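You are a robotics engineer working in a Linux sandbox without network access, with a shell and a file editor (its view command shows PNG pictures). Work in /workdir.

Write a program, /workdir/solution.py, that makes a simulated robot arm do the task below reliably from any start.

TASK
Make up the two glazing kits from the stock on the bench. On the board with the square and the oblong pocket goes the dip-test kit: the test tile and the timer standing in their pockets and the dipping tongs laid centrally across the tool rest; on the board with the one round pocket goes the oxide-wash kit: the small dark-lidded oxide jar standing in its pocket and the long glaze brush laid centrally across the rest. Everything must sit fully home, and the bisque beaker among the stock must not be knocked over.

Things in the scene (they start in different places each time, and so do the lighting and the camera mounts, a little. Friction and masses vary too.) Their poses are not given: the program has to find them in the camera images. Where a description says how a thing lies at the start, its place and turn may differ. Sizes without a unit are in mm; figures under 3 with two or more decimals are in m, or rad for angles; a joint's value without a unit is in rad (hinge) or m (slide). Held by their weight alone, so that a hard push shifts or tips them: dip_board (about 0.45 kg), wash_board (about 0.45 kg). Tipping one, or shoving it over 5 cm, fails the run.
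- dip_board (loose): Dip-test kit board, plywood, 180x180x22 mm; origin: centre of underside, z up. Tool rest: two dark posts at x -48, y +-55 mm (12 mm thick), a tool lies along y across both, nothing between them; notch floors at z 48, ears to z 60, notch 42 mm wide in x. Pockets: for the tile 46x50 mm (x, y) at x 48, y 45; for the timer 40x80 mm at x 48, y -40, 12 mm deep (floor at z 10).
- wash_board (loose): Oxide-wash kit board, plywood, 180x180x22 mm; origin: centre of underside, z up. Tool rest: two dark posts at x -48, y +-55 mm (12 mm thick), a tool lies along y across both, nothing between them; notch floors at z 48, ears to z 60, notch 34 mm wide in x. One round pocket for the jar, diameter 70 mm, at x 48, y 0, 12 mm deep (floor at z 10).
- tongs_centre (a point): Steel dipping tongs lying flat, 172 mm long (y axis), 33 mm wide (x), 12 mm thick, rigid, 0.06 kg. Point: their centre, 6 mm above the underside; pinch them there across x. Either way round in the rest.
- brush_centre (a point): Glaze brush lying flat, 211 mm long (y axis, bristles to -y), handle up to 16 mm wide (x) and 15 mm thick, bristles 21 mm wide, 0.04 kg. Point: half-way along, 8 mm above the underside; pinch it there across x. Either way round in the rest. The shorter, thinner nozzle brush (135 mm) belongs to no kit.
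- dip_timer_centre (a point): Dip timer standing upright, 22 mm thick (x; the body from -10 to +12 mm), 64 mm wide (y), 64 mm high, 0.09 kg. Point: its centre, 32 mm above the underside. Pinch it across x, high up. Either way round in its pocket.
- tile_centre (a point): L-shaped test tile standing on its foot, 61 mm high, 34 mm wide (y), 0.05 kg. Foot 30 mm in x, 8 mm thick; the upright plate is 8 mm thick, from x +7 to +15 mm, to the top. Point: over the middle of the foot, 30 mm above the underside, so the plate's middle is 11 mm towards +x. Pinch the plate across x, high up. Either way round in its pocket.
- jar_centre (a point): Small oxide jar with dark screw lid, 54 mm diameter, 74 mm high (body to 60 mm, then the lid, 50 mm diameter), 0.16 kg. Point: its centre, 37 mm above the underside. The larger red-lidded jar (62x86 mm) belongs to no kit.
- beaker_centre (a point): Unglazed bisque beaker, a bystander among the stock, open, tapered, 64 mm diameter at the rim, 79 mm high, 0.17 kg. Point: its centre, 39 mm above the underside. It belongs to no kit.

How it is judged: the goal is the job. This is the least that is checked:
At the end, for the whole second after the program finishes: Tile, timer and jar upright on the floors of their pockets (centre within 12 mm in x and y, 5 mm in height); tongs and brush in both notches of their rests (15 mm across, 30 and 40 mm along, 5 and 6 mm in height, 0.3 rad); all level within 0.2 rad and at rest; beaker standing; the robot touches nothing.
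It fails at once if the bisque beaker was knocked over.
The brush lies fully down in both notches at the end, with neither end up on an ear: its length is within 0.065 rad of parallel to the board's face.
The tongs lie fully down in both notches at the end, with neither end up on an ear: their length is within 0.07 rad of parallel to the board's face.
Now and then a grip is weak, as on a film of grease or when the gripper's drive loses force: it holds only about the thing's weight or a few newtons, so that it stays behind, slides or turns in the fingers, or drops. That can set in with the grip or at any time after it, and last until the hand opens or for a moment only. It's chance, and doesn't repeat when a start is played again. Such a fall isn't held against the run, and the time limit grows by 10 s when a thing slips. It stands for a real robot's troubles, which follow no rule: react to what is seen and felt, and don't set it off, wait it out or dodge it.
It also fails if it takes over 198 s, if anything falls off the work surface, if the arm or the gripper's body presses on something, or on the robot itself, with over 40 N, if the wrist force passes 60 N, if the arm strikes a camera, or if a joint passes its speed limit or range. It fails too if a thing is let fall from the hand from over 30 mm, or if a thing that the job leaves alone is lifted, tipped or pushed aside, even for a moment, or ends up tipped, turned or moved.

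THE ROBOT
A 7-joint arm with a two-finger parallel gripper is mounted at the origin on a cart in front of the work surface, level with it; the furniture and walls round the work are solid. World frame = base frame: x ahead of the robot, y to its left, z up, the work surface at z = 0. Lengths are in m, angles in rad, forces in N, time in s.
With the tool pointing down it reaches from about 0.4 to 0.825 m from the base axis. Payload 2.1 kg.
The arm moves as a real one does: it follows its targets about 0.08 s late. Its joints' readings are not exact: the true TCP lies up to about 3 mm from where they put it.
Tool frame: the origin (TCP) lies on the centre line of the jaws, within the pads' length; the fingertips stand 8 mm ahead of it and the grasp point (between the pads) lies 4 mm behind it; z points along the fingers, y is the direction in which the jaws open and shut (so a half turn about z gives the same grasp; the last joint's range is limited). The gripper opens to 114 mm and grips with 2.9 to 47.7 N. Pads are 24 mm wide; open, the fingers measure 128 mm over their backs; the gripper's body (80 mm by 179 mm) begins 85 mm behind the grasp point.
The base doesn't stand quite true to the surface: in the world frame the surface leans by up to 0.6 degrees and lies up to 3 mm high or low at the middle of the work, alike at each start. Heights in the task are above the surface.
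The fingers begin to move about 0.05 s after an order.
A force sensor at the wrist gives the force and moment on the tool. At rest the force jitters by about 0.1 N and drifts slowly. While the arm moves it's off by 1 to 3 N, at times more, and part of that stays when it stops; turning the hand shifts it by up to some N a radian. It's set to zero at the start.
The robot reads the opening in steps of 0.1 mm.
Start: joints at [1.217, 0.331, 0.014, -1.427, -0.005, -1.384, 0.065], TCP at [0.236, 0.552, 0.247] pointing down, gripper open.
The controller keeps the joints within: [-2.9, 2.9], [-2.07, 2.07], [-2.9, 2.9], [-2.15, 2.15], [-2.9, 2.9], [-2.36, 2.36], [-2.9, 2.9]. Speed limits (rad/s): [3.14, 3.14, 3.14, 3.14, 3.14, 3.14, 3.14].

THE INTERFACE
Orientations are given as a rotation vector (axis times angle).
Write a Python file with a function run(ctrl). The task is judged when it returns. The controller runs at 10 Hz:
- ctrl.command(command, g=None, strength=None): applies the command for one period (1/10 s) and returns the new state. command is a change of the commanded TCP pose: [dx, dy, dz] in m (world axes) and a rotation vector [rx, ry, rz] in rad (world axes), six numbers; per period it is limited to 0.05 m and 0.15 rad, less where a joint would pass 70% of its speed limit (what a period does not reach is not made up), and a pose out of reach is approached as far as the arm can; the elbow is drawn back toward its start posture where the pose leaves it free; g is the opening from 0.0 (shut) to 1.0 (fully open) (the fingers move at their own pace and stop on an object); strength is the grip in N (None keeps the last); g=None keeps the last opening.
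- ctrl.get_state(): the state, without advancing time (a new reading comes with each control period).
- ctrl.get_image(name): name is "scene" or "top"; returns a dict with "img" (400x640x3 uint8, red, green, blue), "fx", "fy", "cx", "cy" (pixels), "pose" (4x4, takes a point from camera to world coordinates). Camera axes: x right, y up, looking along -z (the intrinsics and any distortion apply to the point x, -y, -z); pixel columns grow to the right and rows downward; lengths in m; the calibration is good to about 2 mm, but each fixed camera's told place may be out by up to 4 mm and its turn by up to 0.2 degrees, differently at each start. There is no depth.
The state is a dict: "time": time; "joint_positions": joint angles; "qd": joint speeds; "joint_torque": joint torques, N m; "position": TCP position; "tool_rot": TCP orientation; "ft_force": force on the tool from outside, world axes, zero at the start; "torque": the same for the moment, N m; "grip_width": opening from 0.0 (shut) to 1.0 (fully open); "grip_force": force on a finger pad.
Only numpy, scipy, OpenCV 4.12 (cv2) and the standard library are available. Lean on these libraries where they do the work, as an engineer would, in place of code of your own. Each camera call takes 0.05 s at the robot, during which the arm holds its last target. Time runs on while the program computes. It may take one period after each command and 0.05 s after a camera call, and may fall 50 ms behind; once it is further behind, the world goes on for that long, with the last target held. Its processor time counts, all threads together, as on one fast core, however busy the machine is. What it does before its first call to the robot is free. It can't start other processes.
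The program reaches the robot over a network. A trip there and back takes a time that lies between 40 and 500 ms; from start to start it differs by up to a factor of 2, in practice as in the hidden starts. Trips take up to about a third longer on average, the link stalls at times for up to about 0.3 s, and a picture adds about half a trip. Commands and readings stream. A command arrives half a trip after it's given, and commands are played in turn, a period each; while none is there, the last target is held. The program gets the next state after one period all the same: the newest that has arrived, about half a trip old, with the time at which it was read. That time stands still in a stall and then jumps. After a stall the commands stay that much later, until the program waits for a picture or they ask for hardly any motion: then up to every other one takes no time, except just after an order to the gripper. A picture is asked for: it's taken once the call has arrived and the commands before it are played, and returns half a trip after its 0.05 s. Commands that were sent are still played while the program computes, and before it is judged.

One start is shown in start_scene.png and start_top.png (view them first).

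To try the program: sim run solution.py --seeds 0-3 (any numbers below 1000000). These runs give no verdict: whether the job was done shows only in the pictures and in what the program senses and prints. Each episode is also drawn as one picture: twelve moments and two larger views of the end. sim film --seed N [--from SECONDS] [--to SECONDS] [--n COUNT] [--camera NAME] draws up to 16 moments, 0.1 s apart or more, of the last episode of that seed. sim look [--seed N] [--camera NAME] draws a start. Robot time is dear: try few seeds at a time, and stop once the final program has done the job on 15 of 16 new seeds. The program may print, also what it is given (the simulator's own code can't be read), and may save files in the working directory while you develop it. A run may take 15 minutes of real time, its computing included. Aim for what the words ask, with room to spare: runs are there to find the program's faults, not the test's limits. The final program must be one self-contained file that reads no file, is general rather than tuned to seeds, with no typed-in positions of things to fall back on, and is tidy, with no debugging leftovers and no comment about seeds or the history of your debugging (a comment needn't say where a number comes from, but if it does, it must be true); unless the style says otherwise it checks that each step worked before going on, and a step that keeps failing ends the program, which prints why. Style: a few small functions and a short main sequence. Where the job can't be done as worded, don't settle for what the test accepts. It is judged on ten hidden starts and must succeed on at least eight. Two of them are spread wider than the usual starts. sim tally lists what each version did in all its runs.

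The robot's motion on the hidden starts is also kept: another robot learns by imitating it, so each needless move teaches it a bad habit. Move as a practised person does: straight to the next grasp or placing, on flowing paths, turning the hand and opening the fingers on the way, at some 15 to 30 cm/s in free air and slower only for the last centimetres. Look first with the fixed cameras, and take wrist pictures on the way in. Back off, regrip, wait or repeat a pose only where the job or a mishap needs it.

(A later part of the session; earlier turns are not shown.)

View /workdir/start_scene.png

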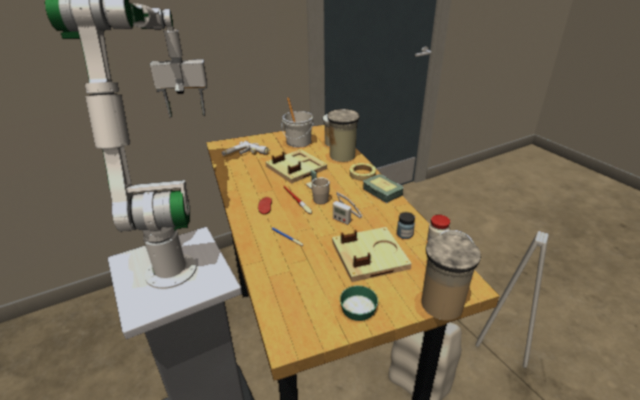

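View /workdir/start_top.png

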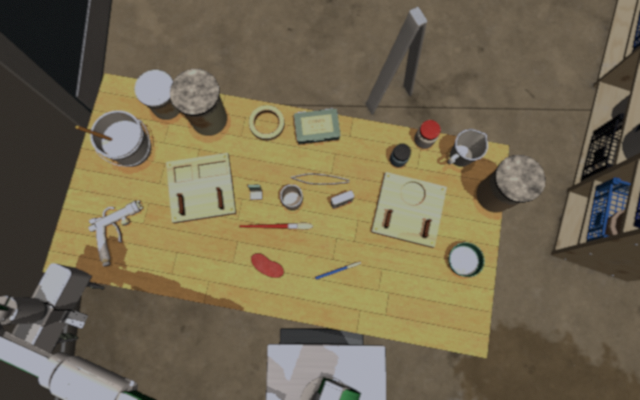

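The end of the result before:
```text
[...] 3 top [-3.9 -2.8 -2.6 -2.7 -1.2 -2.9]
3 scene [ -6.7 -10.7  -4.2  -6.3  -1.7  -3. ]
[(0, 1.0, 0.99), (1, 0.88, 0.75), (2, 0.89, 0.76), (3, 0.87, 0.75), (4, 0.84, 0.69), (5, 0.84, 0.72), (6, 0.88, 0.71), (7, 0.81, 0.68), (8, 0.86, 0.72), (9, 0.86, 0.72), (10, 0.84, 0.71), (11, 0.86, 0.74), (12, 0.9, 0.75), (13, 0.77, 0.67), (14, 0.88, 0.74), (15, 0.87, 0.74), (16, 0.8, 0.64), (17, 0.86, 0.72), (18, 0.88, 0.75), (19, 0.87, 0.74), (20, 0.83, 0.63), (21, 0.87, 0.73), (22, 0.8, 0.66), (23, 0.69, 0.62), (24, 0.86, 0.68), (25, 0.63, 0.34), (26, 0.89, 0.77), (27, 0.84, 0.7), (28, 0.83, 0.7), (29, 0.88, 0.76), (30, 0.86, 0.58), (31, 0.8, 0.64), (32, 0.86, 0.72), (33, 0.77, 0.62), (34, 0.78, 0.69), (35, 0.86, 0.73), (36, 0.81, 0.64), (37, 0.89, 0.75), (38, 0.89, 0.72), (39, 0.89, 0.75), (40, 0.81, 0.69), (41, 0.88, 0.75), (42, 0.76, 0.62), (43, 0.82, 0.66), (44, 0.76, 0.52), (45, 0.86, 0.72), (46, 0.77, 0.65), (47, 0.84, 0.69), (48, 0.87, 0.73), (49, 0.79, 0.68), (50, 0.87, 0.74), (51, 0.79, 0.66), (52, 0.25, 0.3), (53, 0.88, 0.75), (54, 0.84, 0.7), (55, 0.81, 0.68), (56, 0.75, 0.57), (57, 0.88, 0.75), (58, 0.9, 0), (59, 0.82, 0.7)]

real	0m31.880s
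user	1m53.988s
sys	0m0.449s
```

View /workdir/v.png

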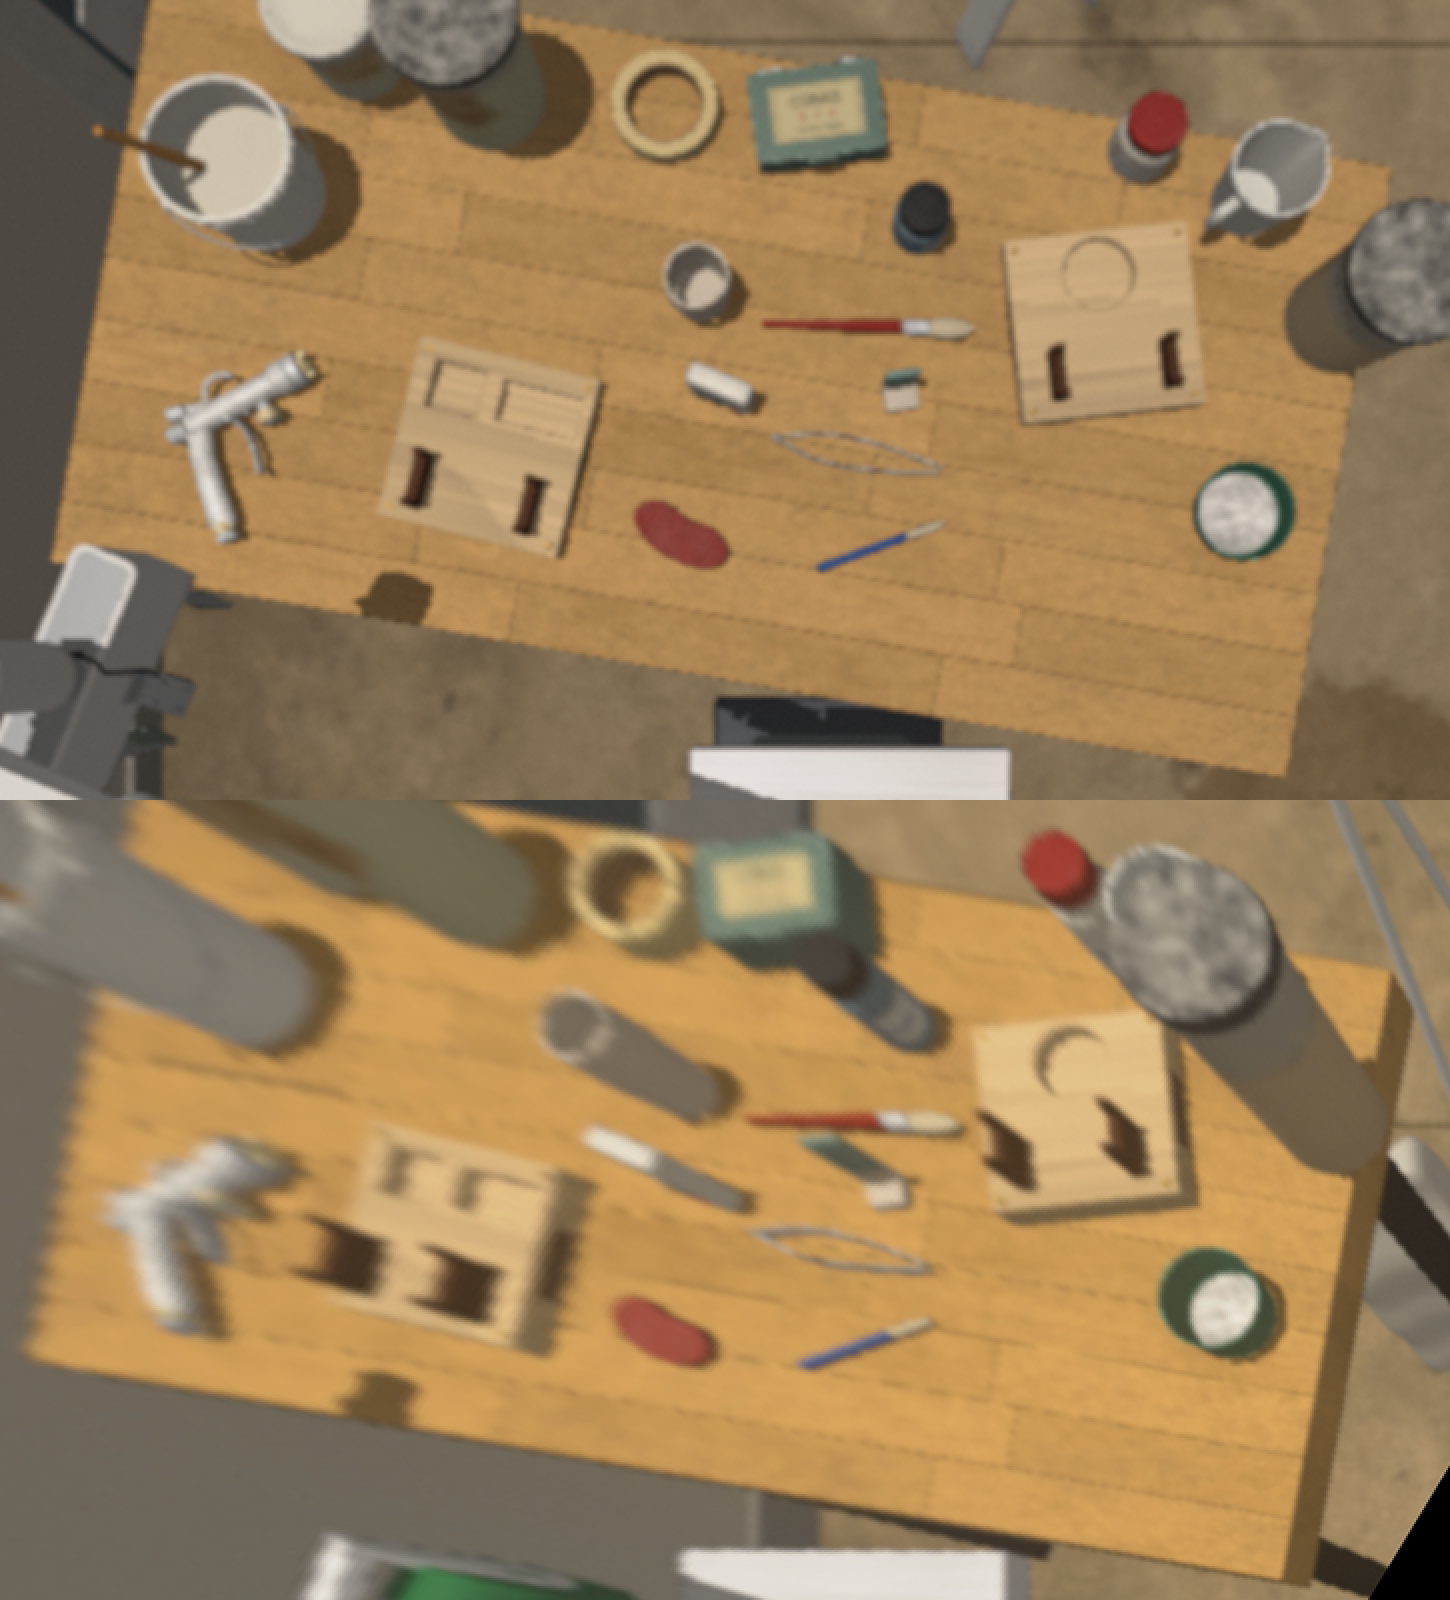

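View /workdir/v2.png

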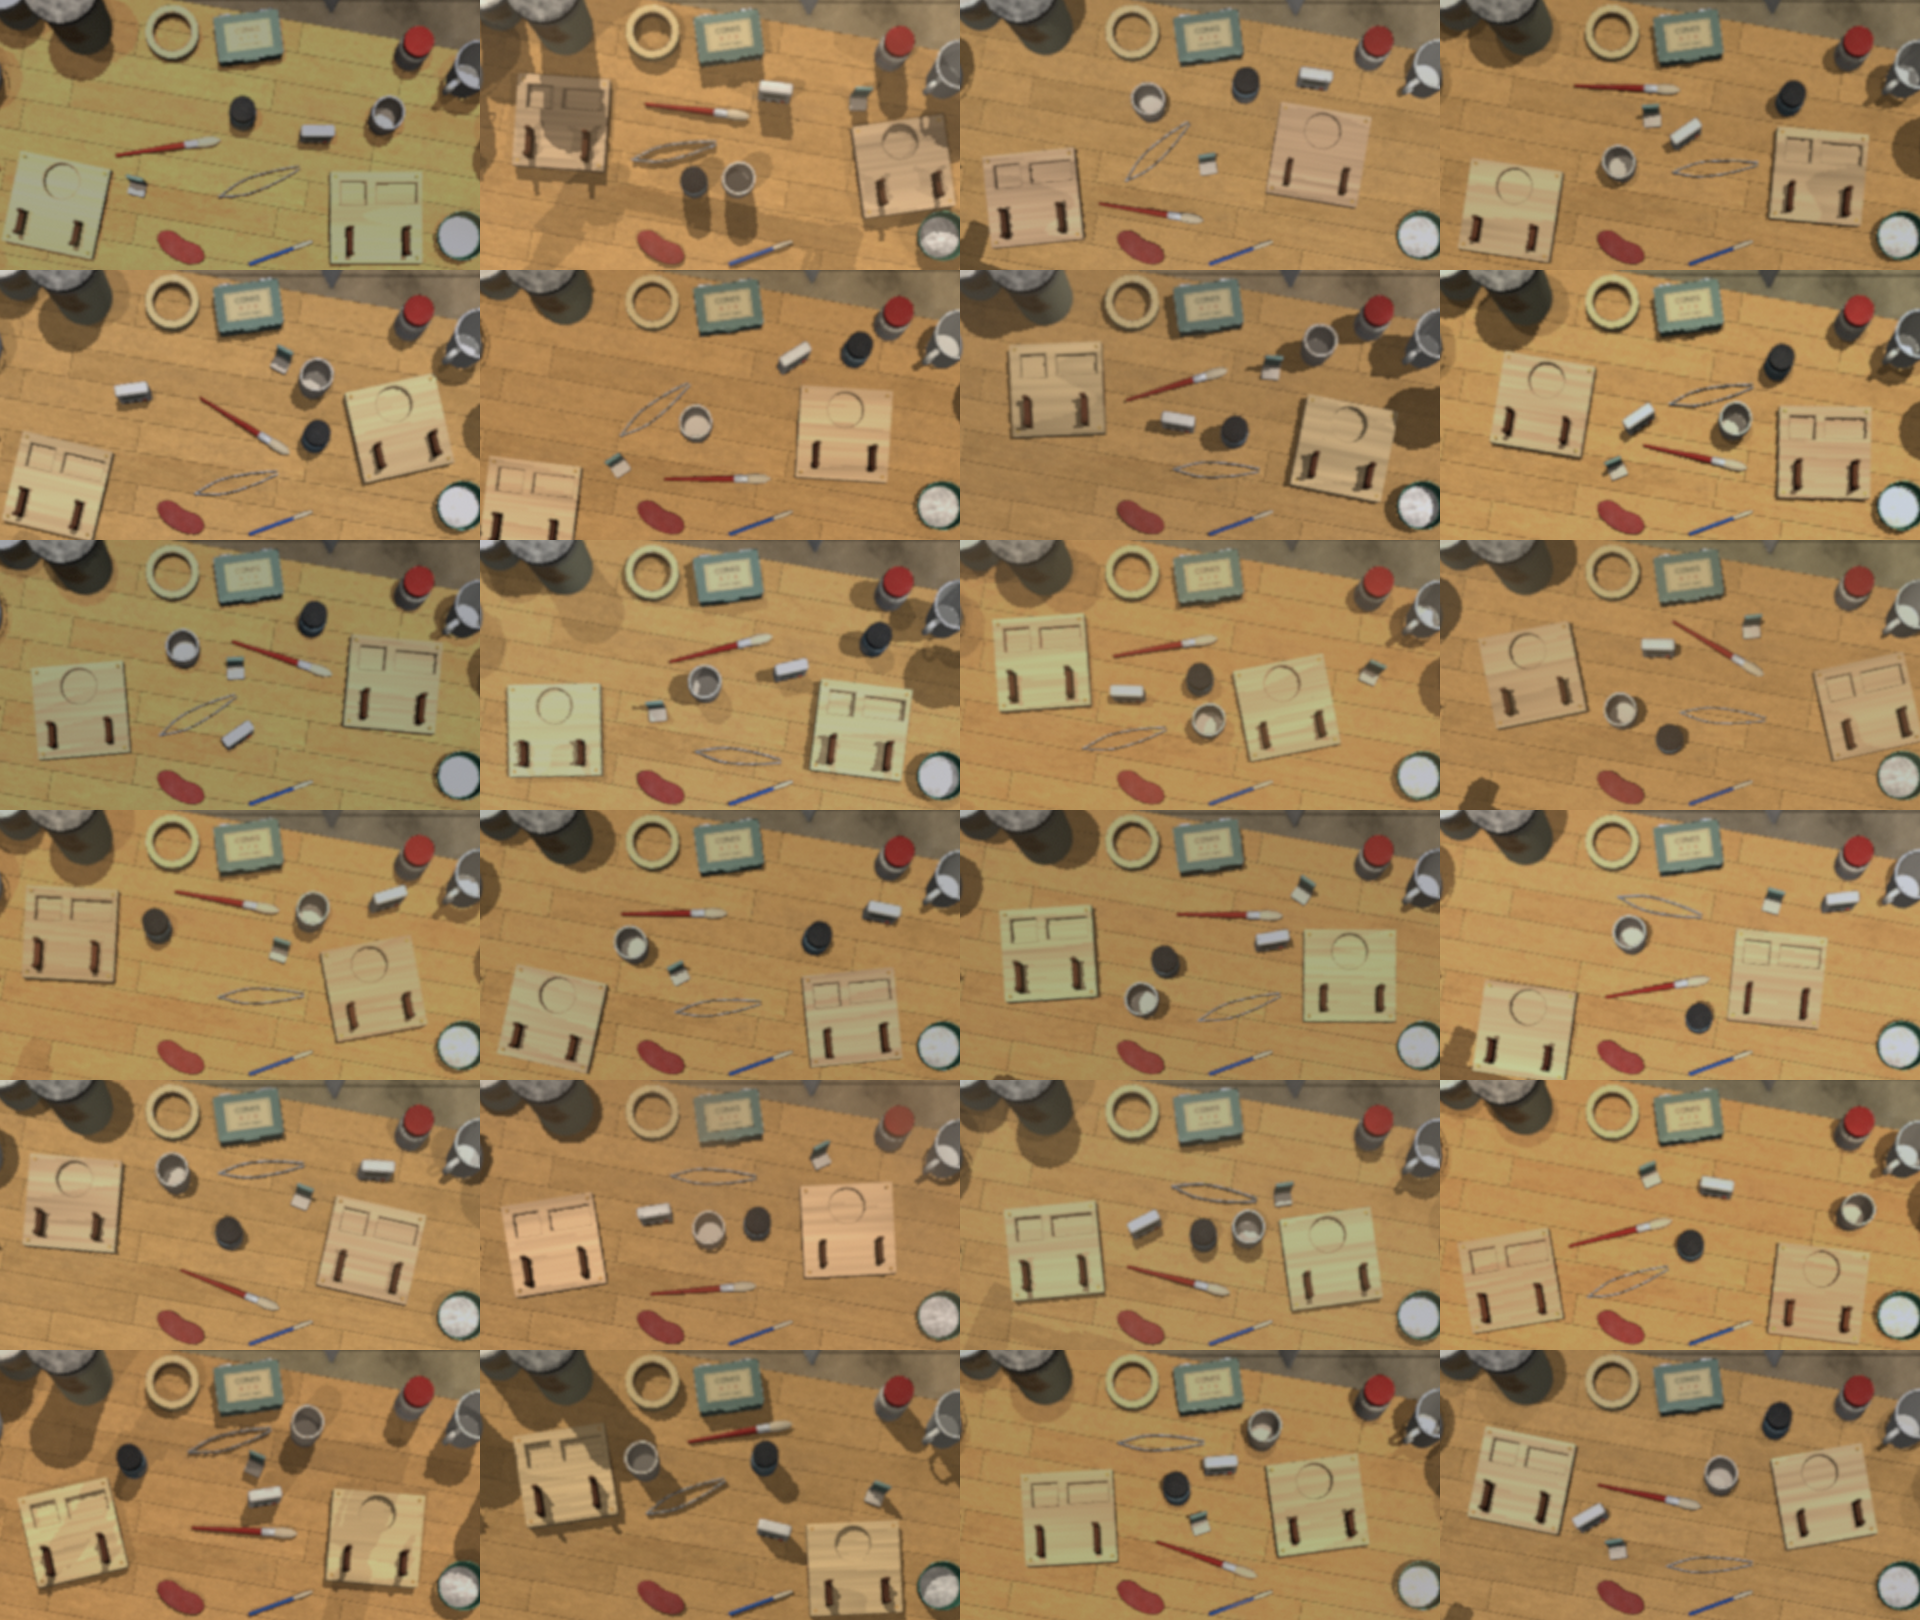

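```bash
cd /workdir; cat > dev/vis.py <<'E'
import cv2
import numpy as np
from scipy.optimize import least_squares
from scipy.spatial.transform import Rotation

MM = 1e-3
UP = np.array([0.0, 0.0, 1.0])
BENCH = np.array([0.0, 0.0, 0.0])
AREA = np.array([[0.30, -0.52], [0.86, 0.56]])


def frame(position=(0, 0, 0), turn=(0, 0, 0)):
    pose = np.eye(4)
    pose[:3, :3], pose[:3, 3] = Rotation.from_rotvec(turn).as_matrix(), position
    return pose


def apply(pose, points):
    return points @ pose[:3, :3].T + pose[:3, 3]


def nudged(pose, step):
    """The pose shifted by step[:3] and turned about its own origin by step[3:], in world axes."""
    moved = frame(turn=step[3:]) @ pose
    moved[:3, 3] = pose[:3, 3] + step[:3]
    return moved


def bench_z(point):
    return BENCH @ (point[0], point[1], 1.0)


def rect(x0, x1, y0, y1, z):
    return np.array([(x0, y0, z), (x1, y0, z), (x1, y1, z), (x0, y1, z)], float)


def ring(radius, z, x=0.0, n=16):
    angle = (np.arange(n) + 0.5) * 2 * np.pi / n
    return np.c_[x + radius * np.cos(angle), radius * np.sin(angle), np.full(n, z)]


def walls(low, high, colour):
    return [(np.array([low[i - 1], low[i], high[i], high[i - 1]]), colour) for i in range(len(low))]


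def prism(low, high, colour):
    return walls(low, high, colour) + [(low[::-1], colour), (high, colour)]


def box(x0, x1, y0, y1, z0, z1, colour):
    return prism(rect(x0, x1, y0, y1, z0), rect(x0, x1, y0, y1, z1), colour)


def rod(stations, colour):
    """Round parts along y through (y, radius) stations."""
    rings = [ring(r, y, n=6)[:, [1, 2, 0]] for y, r in stations]
    return [prism(a, b, colour) for a, b in zip(rings, rings[1:])]


def strip(stations, colour):
    """An upright steel band along y through (y, x) stations."""
    return [prism(*[np.array([(xa - 1.7, ya, z), (xa + 1.7, ya, z), (xb + 1.7, yb, z), (xb - 1.7, yb, z)])
                    for z in (-5, 5)], colour) for (ya, xa), (yb, xb) in zip(stations, stations[1:])]


def board(notch, pockets):
    slab = box(-90, 90, -90, 90, 0, 22, PLYWOOD)
    for rim in pockets:
        floor = rim - 12 * UP
        slab += walls(rim, floor, PLYWOOD)
    a, b = -48 - notch / 2, -48 + notch / 2
    spans = [(a - 6, b + 6, 22, 48), (a - 6, a, 48, 60), (b, b + 6, 48, 60)]
    return [slab] + [box(x0, x1, y - 6, y + 6, z0, z1, WALNUT) for y in (-55, 55) for x0, x1, z0, z1 in spans]


class Shape:
    """A thing as convex parts, each a list of (corners in mm, colour) faces."""

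    def __init__(self, parts):
        faces = [face * MM for part in parts for face, _ in part]
        self.points = np.vstack(faces)
        self.starts = np.cumsum([0] + [len(face) for face in faces])
        self.colours = np.array([colour for part in parts for _, colour in part])
        self.hubs = np.array([np.vstack([f for f, _ in part]).mean(0) * MM for part in parts for _ in part])
        normals = np.array([np.cross(f[1] - f[0], f[2] - f[1]) for f in faces])
        self.normals = normals / np.linalg.norm(normals, axis=1, keepdims=True)


# Colours are red, green and blue as multiples of the bench's.
PLYWOOD, WALNUT, STEEL = (1.05, 1.18, 1.42), (0.42, 0.33, 0.42), (0.85, 1.08, 1.75)
WHITE, BISQUE, TEAL = (1.13, 1.45, 2.3), (1.05, 1.28, 1.9), (0.55, 0.88, 1.25)
RED, BRISTLE, BLACK, BLUE = (0.72, 0.27, 0.38), (1.05, 1.28, 1.7), (0.26, 0.33, 0.52), (0.45, 0.75, 1.3)
TONG_ARM = np.array([(-86, 3), (-45, 10), (-15, 14), (10, 15), (45, 11), (86, 0.5)])

SHAPES = {
    "dip_board": Shape(board(42, [rect(25, 71, 20, 70, 22), rect(28, 68, -80, 0, 22)])),
    "wash_board": Shape(board(34, [ring(35, 22, x=48)])),
    "jar": Shape([prism(ring(27, -37), ring(27, 23), BLUE), prism(ring(25, 23), ring(25, 37), BLACK)]),
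    "beaker": Shape([walls(ring(29, 40), ring(23, -33), BISQUE) + [(ring(23, -33), BISQUE)]
                     + walls(ring(26, -39), ring(32, 40), BISQUE) + walls(ring(32, 40), ring(29, 40), BISQUE)]),
    "brush": Shape(rod([(-34, 7.5), (0, 7.5), (105.5, 3.5)], RED) + rod([(-62, 8), (-34, 8)], WHITE)
                   + rod([(-105.5, 3), (-85, 10.5), (-62, 8)], BRISTLE)),
    "timer": Shape([box(-10, 12, -32, 32, -32, 32, WHITE)]),
    "tile": Shape([box(-15, 15, -17, 17, -30, -22, BISQUE), box(7, 15, -17, 17, -22, -10, BISQUE),
                   box(7, 15, -17, 17, -10, 31, TEAL)]),
    "tongs": Shape(strip(TONG_ARM, STEEL) + strip(TONG_ARM * (1, -1), STEEL)),
}

FINE = 4
BLUR = 0.75
OPPONENT = np.array([[0.5, 0.5, 0.0], [1.2, -1.2, 0.0], [-0.4, -0.4, 0.8]], np.float32)
FLAT = np.eye(6)[[0, 1, 5]]


class View:
    def __init__(self, shot):
        self.pose = shot["pose"]
        self.focal, self.centre = np.array([-shot["fx"], shot["fy"]]), np.array([shot["cx"], shot["cy"]])
        grid = np.mgrid[0.4:0.75:30j, -0.4:0.4:60j, 0:0:1j].reshape(3, -1).T
        u, v = self.project(grid).astype(int).T
        self.image = (shot["img"] / np.median(shot["img"][v, u], axis=0) - 1).astype(np.float32) @ OPPONENT.T

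    def project(self, points, pose=None):
        pose = self.pose if pose is None else pose
        local = (points - pose[:3, 3]) @ pose[:3, :3]
        return self.centre + self.focal * local[..., :2] / local[..., 2:]

    def point_at(self, pixel, z):
        ray = self.pose[:3, :3] @ np.r_[(pixel - self.centre) / self.focal, 1.0]
        return self.pose[:3, 3] + ray * (z - self.pose[2, 3]) / ray[2]

    def window(self, points, margin):
        pixels = self.project(points)
        size = np.array(self.image.shape[1::-1])
        low = np.clip(pixels.min(0) - margin, 0, size - 2).astype(int)
        high = np.clip(pixels.max(0) + margin + 2, low + 2, size).astype(int)
        return low, self.image[low[1]:high[1], low[0]:high[0]]


def paint(labels, view, corner, name, pose, first):
    """Draw the thing's visible faces as labels from `first` on; return the faces' expected colours."""
    shape = SHAPES[name]
    points, normals = apply(pose, shape.points), shape.normals @ pose[:3, :3].T
    pixels = np.rint(((view.project(points) - corner + 0.5) * FINE - 0.5) * 16).astype(np.int32)
    facing = np.sum(normals * (view.pose[:3, 3] - points[shape.starts[:-1]]), axis=1) > 0
    order = np.argsort(shape.hubs @ pose[2, :3], kind="stable")
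    for i in order[facing[order]].tolist():
        cv2.fillConvexPoly(labels, pixels[shape.starts[i]:shape.starts[i + 1]], first + i, shift=4)
    return (shape.colours * (0.48 + 0.52 * normals[:, 2:].clip(0)) - 1) @ OPPONENT.T


def soften(fine):
    small = cv2.resize(fine.astype(np.float32), None, fx=1 / FINE, fy=1 / FINE, interpolation=cv2.INTER_AREA)
    return cv2.GaussianBlur(small, (0, 0), BLUR)


def blank(patch):
    return np.zeros((patch.shape[0] * FINE, patch.shape[1] * FINE), np.uint16)


def unshadowed(image):
    """Play down the darkening that a shadow could cause."""
    out = image.copy()
    out[..., 0] -= 0.7 * image[..., 0].clip(-0.45, 0)
    return out


def candidates(view, name, stances, taken, count):
    shape = SHAPES[name]
    corner, area = view.window(np.array([(x, y, 0) for x in AREA[:, 0] for y in AREA[:, 1]]), 0)
    area = unshadowed(area)
    area = np.dstack([area, (area ** 2).sum(2)])
    found = []
    for stance in stances:
        radius = np.linalg.norm(apply(stance, shape.points)[:, :2], axis=1).max()
        round_ = name in ("jar", "beaker") and abs(stance[2, 2]) > 0.9
        for yaw in np.linspace(0, 2 * np.pi, 1 if round_ else int(min(radius, 0.09) * 620), endpoint=False):
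            pose = frame((*AREA.mean(0), 0), yaw * UP) @ stance
            origin, patch = view.window(apply(pose, shape.points), 3)
            labels = blank(patch)
            palette = np.vstack([np.zeros(3), paint(labels, view, origin, name, pose, 1)]).astype(np.float32)
            model = unshadowed(soften(palette.take(labels, axis=0)))
            near = cv2.dilate((soften(labels > 0) > 0.1).astype(np.float32), np.ones((3, 3)))
            match = cv2.matchTemplate(area, np.dstack([2 * model, -near]), cv2.TM_CCORR) / (model ** 2).sum()
            for _ in range(count):
                _, score, _, at = cv2.minMaxLoc(match)
                cv2.circle(match, at, 8, -9, -1)
                place = view.point_at(view.project(pose[:3, 3]) - origin + corner + at, pose[2, 3])
                found.append((score, frame(place - pose[:3, 3] + bench_z(place) * UP) @ pose))
    best = []
    for score, pose in sorted(found, key=lambda item: -item[0]):
        if all(np.linalg.norm(pose[:2, 3] - other[:2, 3]) > 0.03 for other in [p for _, p in best] + taken):
            best.append((score, pose))
            if len(best) == count:
                break
    return best


class Patch:
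    """The part of one view round a thing, compared with a drawing of it among its neighbours."""

    def __init__(self, view, name, pose, others):
        self.view, self.name = view, name
        self.corner, self.seen = view.window(apply(pose, SHAPES[name].points), 6)
        self.behind, self.before = blank(self.seen), blank(self.seen)
        depth = lambda n, p: np.linalg.norm(p[:3, 3] - view.pose[:3, 3]) + n.endswith("board")
        self.palette = np.zeros((1, 3))
        for other, at in sorted(others.items(), key=lambda item: -depth(*item)):
            if other != name and np.linalg.norm(view.project(at[:3, 3]) - view.project(pose[:3, 3])) < 85:
                layer = self.behind if depth(other, at) > depth(name, pose) else self.before
                self.palette = np.vstack([self.palette, paint(layer, view, self.corner, other, at, len(self.palette))])

    def draw(self, pose):
        labels = self.behind.copy()
        colours = paint(labels, self.view, self.corner, self.name, pose, len(self.palette))
        return np.where(self.before > 0, self.before, labels), np.vstack([self.palette, colours]).astype(np.float32)

    def equations(self, pose, steps):
        """Normal equations for the pose steps, with the faces' colours left nearly free."""
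        labels, palette = self.draw(pose)
        used = np.flatnonzero(np.bincount(labels.ravel()))
        cover = np.array([soften(labels == k).ravel() for k in used]).T
        seen = self.seen.reshape(-1, 3)
        prior = palette[used].copy()
        for _ in range(2):
            error = seen - cover @ palette[used]
            weight = np.repeat(1 / (1 + (unshadowed(error) ** 2).sum(1, keepdims=True) / 0.2 ** 2), 3, axis=1)
            weight[:, 0] /= 1 + (error[:, 0].clip(None, 0) / 0.12) ** 2
            inverse = [np.linalg.inv((cover.T * w) @ cover + 0.5 * np.eye(len(used))) for w in weight.T]
            for c in range(3):
                palette[used, c] = prior[:, c] + inverse[c] @ (cover.T @ (weight[:, c] * (seen[:, c] - cover @ prior[:, c])))
        error = seen - cover @ palette[used]
        picture = lambda step: soften(palette.take(self.draw(nudged(pose, step))[0], axis=0)).reshape(-1, 3)
        slopes = np.array([picture(step) - picture(-step) for step in steps]) / 2
        system = 0
        for c in range(3):
            weighted = slopes[..., c] * weight[:, c]
            mixed = weighted @ cover
            system = system + np.c_[weighted @ slopes[..., c].T - mixed @ inverse[c] @ mixed.T, weighted @ error[:, c]]
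        return system

    def misfit(self, pose):
        """Squared error left by the drawing, and the squared contrast that the thing should have."""
        labels, palette = self.draw(pose)
        drawn = soften(palette.take(labels, axis=0))
        empty = soften(palette.take(np.where(self.before > 0, self.before, self.behind), axis=0))
        near = cv2.dilate(soften(labels >= len(self.palette)), np.ones((3, 3))) > 0.1
        return np.array([((unshadowed(drawn) - unshadowed(other))[near] ** 2).sum() for other in (self.seen, empty)])


def fit(views, name, pose, others, freedoms=FLAT, rounds=8):
    """Refine a pose along the given freedoms. Returns it with its misfit: 0 is perfect, 1 is nothing there."""
    patches = [Patch(view, name, pose, others) for view in views]
    radius = np.linalg.norm(SHAPES[name].points, axis=1).mean()
    steps = freedoms * np.repeat([1.5 * MM, 1.5 * MM / radius], 3)
    for _ in range(rounds):
        system = sum(patch.equations(pose, steps) for patch in patches)
        move = (1.3 * np.linalg.solve(system[:, :-1] + 1e-3 * np.eye(len(steps)), system[:, -1])).clip(-2.5, 2.5)
        pose = nudged(pose, move @ steps)
        if np.abs(move).max() < 0.12:
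            break
    error, contrast = sum(patch.misfit(pose) for patch in patches)
    return pose, (error + 0.1) / (contrast + 0.1)
E
cat > dev/t1.py <<'E'
import sys,pickle,time;sys.path.insert(0,'dev')
from vis import *
D=pickle.load(open('dev/set.pkl','rb'))
H=dict(dip_board=0,wash_board=0,jar=37,beaker=39,brush=8,timer=32,tile=30,tongs=6)
yaw=lambda p:np.arctan2(p[1,0],p[0,0])
def one(s):
    cv2.setNumThreads(1)
    top,sc=View(D[s]['top']),View(D[s]['scene']);W={};R={};tc=tf=0
    for n in SHAPES:
        t=time.process_time();c=candidates(top,n,[frame((0,0,H[n]*MM))],list(W.values()),3);t1=time.process_time()
        f=[fit([top],n,p,W) for _,p in c];tc+=t1-t;tf+=time.process_time()-t1
        k=int(np.argmin([m for _,m in f]));W[n]=f[k][0];R[n]=dict(k=k,sc=[a for a,_ in c],m=[m for _,m in f])
    for n in SHAPES:
        p,m=fit([sc],n,W[n],W);R[n].update(ps=p,ms=m,p=W[n])
    return R,tc,tf
if __name__=='__main__':
    from multiprocessing import Pool
    S=[s for s in range(60) if s not in(52,58)]
    out=Pool(4).map(one,S);pickle.dump(dict(zip(S,out)),open('dev/t1.pkl','wb'));np.set_printoptions(precision=2,suppress=True,linewidth=160)
    print(np.mean([o[1:] for o in out],0))
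    for n in SHAPES:
        r=[o[0][n] for o in out];m=np.array([sorted(x['m'])[:2] for x in r if len(x['m'])>1] or [[0,0]]);q=[0,10,50,90,100]
        print(n,'k',[(s,x['k']) for s,x in zip(S,r) if x['k']],'\n best',np.percentile([min(x['m']) for x in r],q),'2nd',np.percentile(m[:,1],q),'gap',(m[:,1]-m[:,0]).min(),'scene',np.percentile([x['ms'] for x in r],q))
        d=np.array([np.r_[(x['ps']-x['p'])[:2,3]*1000,np.degrees(yaw(x['ps']@np.linalg.inv(x['p'])))] for x in r]);print(' diff med',np.median(d,0),'mad',1.48*np.median(abs(d-np.median(d,0)),0),'max',abs(d-np.median(d,0)).max(0))
        P=np.array([np.r_[x['p'][:2,3],yaw(x['p'])] for x in r]);print(' range',P.min(0),P.max(0))
E
export OMP_NUM_THREADS=1 OPENBLAS_NUM_THREADS=1; time python dev/t1.py
```

```text
[2.84 0.98]
dip_board k [(0, 1), (3, 1), (4, 1), (12, 1), (26, 1), (29, 1), (41, 1), (43, 1), (47, 1), (49, 1), (59, 1)] 
 best [0.06 0.07 0.13 0.29 0.46] 2nd [0.09 0.11 0.19 0.38 0.47] gap 0.00032891333 scene [0.08 0.13 0.22 0.44 0.54]
 diff med [-0.39  3.97 -0.21] mad [1.   1.73 0.28] max [4.42 8.8  0.83]
 range [ 0.39 -0.32 -0.25] [0.62 0.43 0.24]
wash_board k [] 
 best [0.06 0.07 0.16 0.37 0.43] 2nd [0.14 0.4  0.97 1.09 1.4 ] gap 0.062608466 scene [0.09 0.11 0.22 0.43 0.55]
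 diff med [ 0.78  8.52 -0.26] mad [1.56 5.16 0.21] max [2.07 8.27 0.81]
 range [ 0.41 -0.26 -0.25] [0.61 0.42 0.24]
jar k [] 
 best [0.05 0.06 0.09 0.16 0.19] 2nd [0.31 0.32 0.34 0.38 0.48] gap 0.13517931 scene [0.08 0.12 0.21 0.35 0.95]
 diff med [1.56 6.03 2.43] mad [1.28 2.33 6.87] max [ 3.86  5.64 15.23]
 range [ 0.44 -0.25 -0.37] [0.7  0.26 0.25]
beaker k [(24, 2)] 
 best [0.04 0.06 0.12 0.22 0.62] 2nd [0.26 0.32 0.38 0.59 1.06] gap 0.039582253 scene [0.03 0.05 0.1  0.35 1.74]
 diff med [0.78 5.54 1.81] mad [1.26 1.76 4.89] max [ 9.11 16.31  9.54]
 range [ 0.47 -0.39 -0.2 ] [0.71 0.34 0.3 ]
brush k [] 
 best [0.06 0.07 0.09 0.12 0.18] 2nd [0.57 0.63 0.69 0.75 0.98] gap 0.4654862 scene [0.19 0.27 0.41 0.59 0.74]
 diff med [0.13 7.19 0.56] mad [0.51 1.57 0.4 ] max [2.51 5.59 1.31]
 range [ 0.44 -0.03 -0.71] [0.69 0.19 0.31]
timer k [] 
 best [0.07 0.08 0.11 0.15 0.25] 2nd [0.18 0.23 0.29 0.38 0.69] gap 0.08814309 scene [0.03 0.06 0.09 0.16 0.36]
 diff med [-0.3   3.21 -3.74] mad [0.89 2.19 1.29] max [2.1  5.28 3.84]
 range [ 0.44 -0.26 -3.07] [0.69 0.26 3.01]
tile k [] 
 best [0.02 0.03 0.05 0.15 0.25] 2nd [0.43 0.53 0.64 0.87 1.03] gap 0.27509055 scene [0.06 0.08 0.11 0.24 0.94]
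 diff med [ 0.53  5.41 -4.81] mad [0.6  2.52 3.01] max [ 5.72  5.13 11.54]
 range [ 0.45 -0.29 -0.83] [0.7  0.26 0.57]
tongs k [] 
 best [0.13 0.21 0.26 0.34 0.39] 2nd [0.4  0.44 0.46 0.51 1.35] gap 0.05763161 scene [0.04 0.06 0.1  0.2  0.74]
 diff med [ 0.34  6.67 -0.38] mad [0.48 1.64 0.32] max [1.28 5.23 1.38]
 range [ 0.42 -0.03 -3.1 ] [0.69 0.2  3.1 ]

real	1m6.602s
user	3m56.287s
sys	0m0.415s
```

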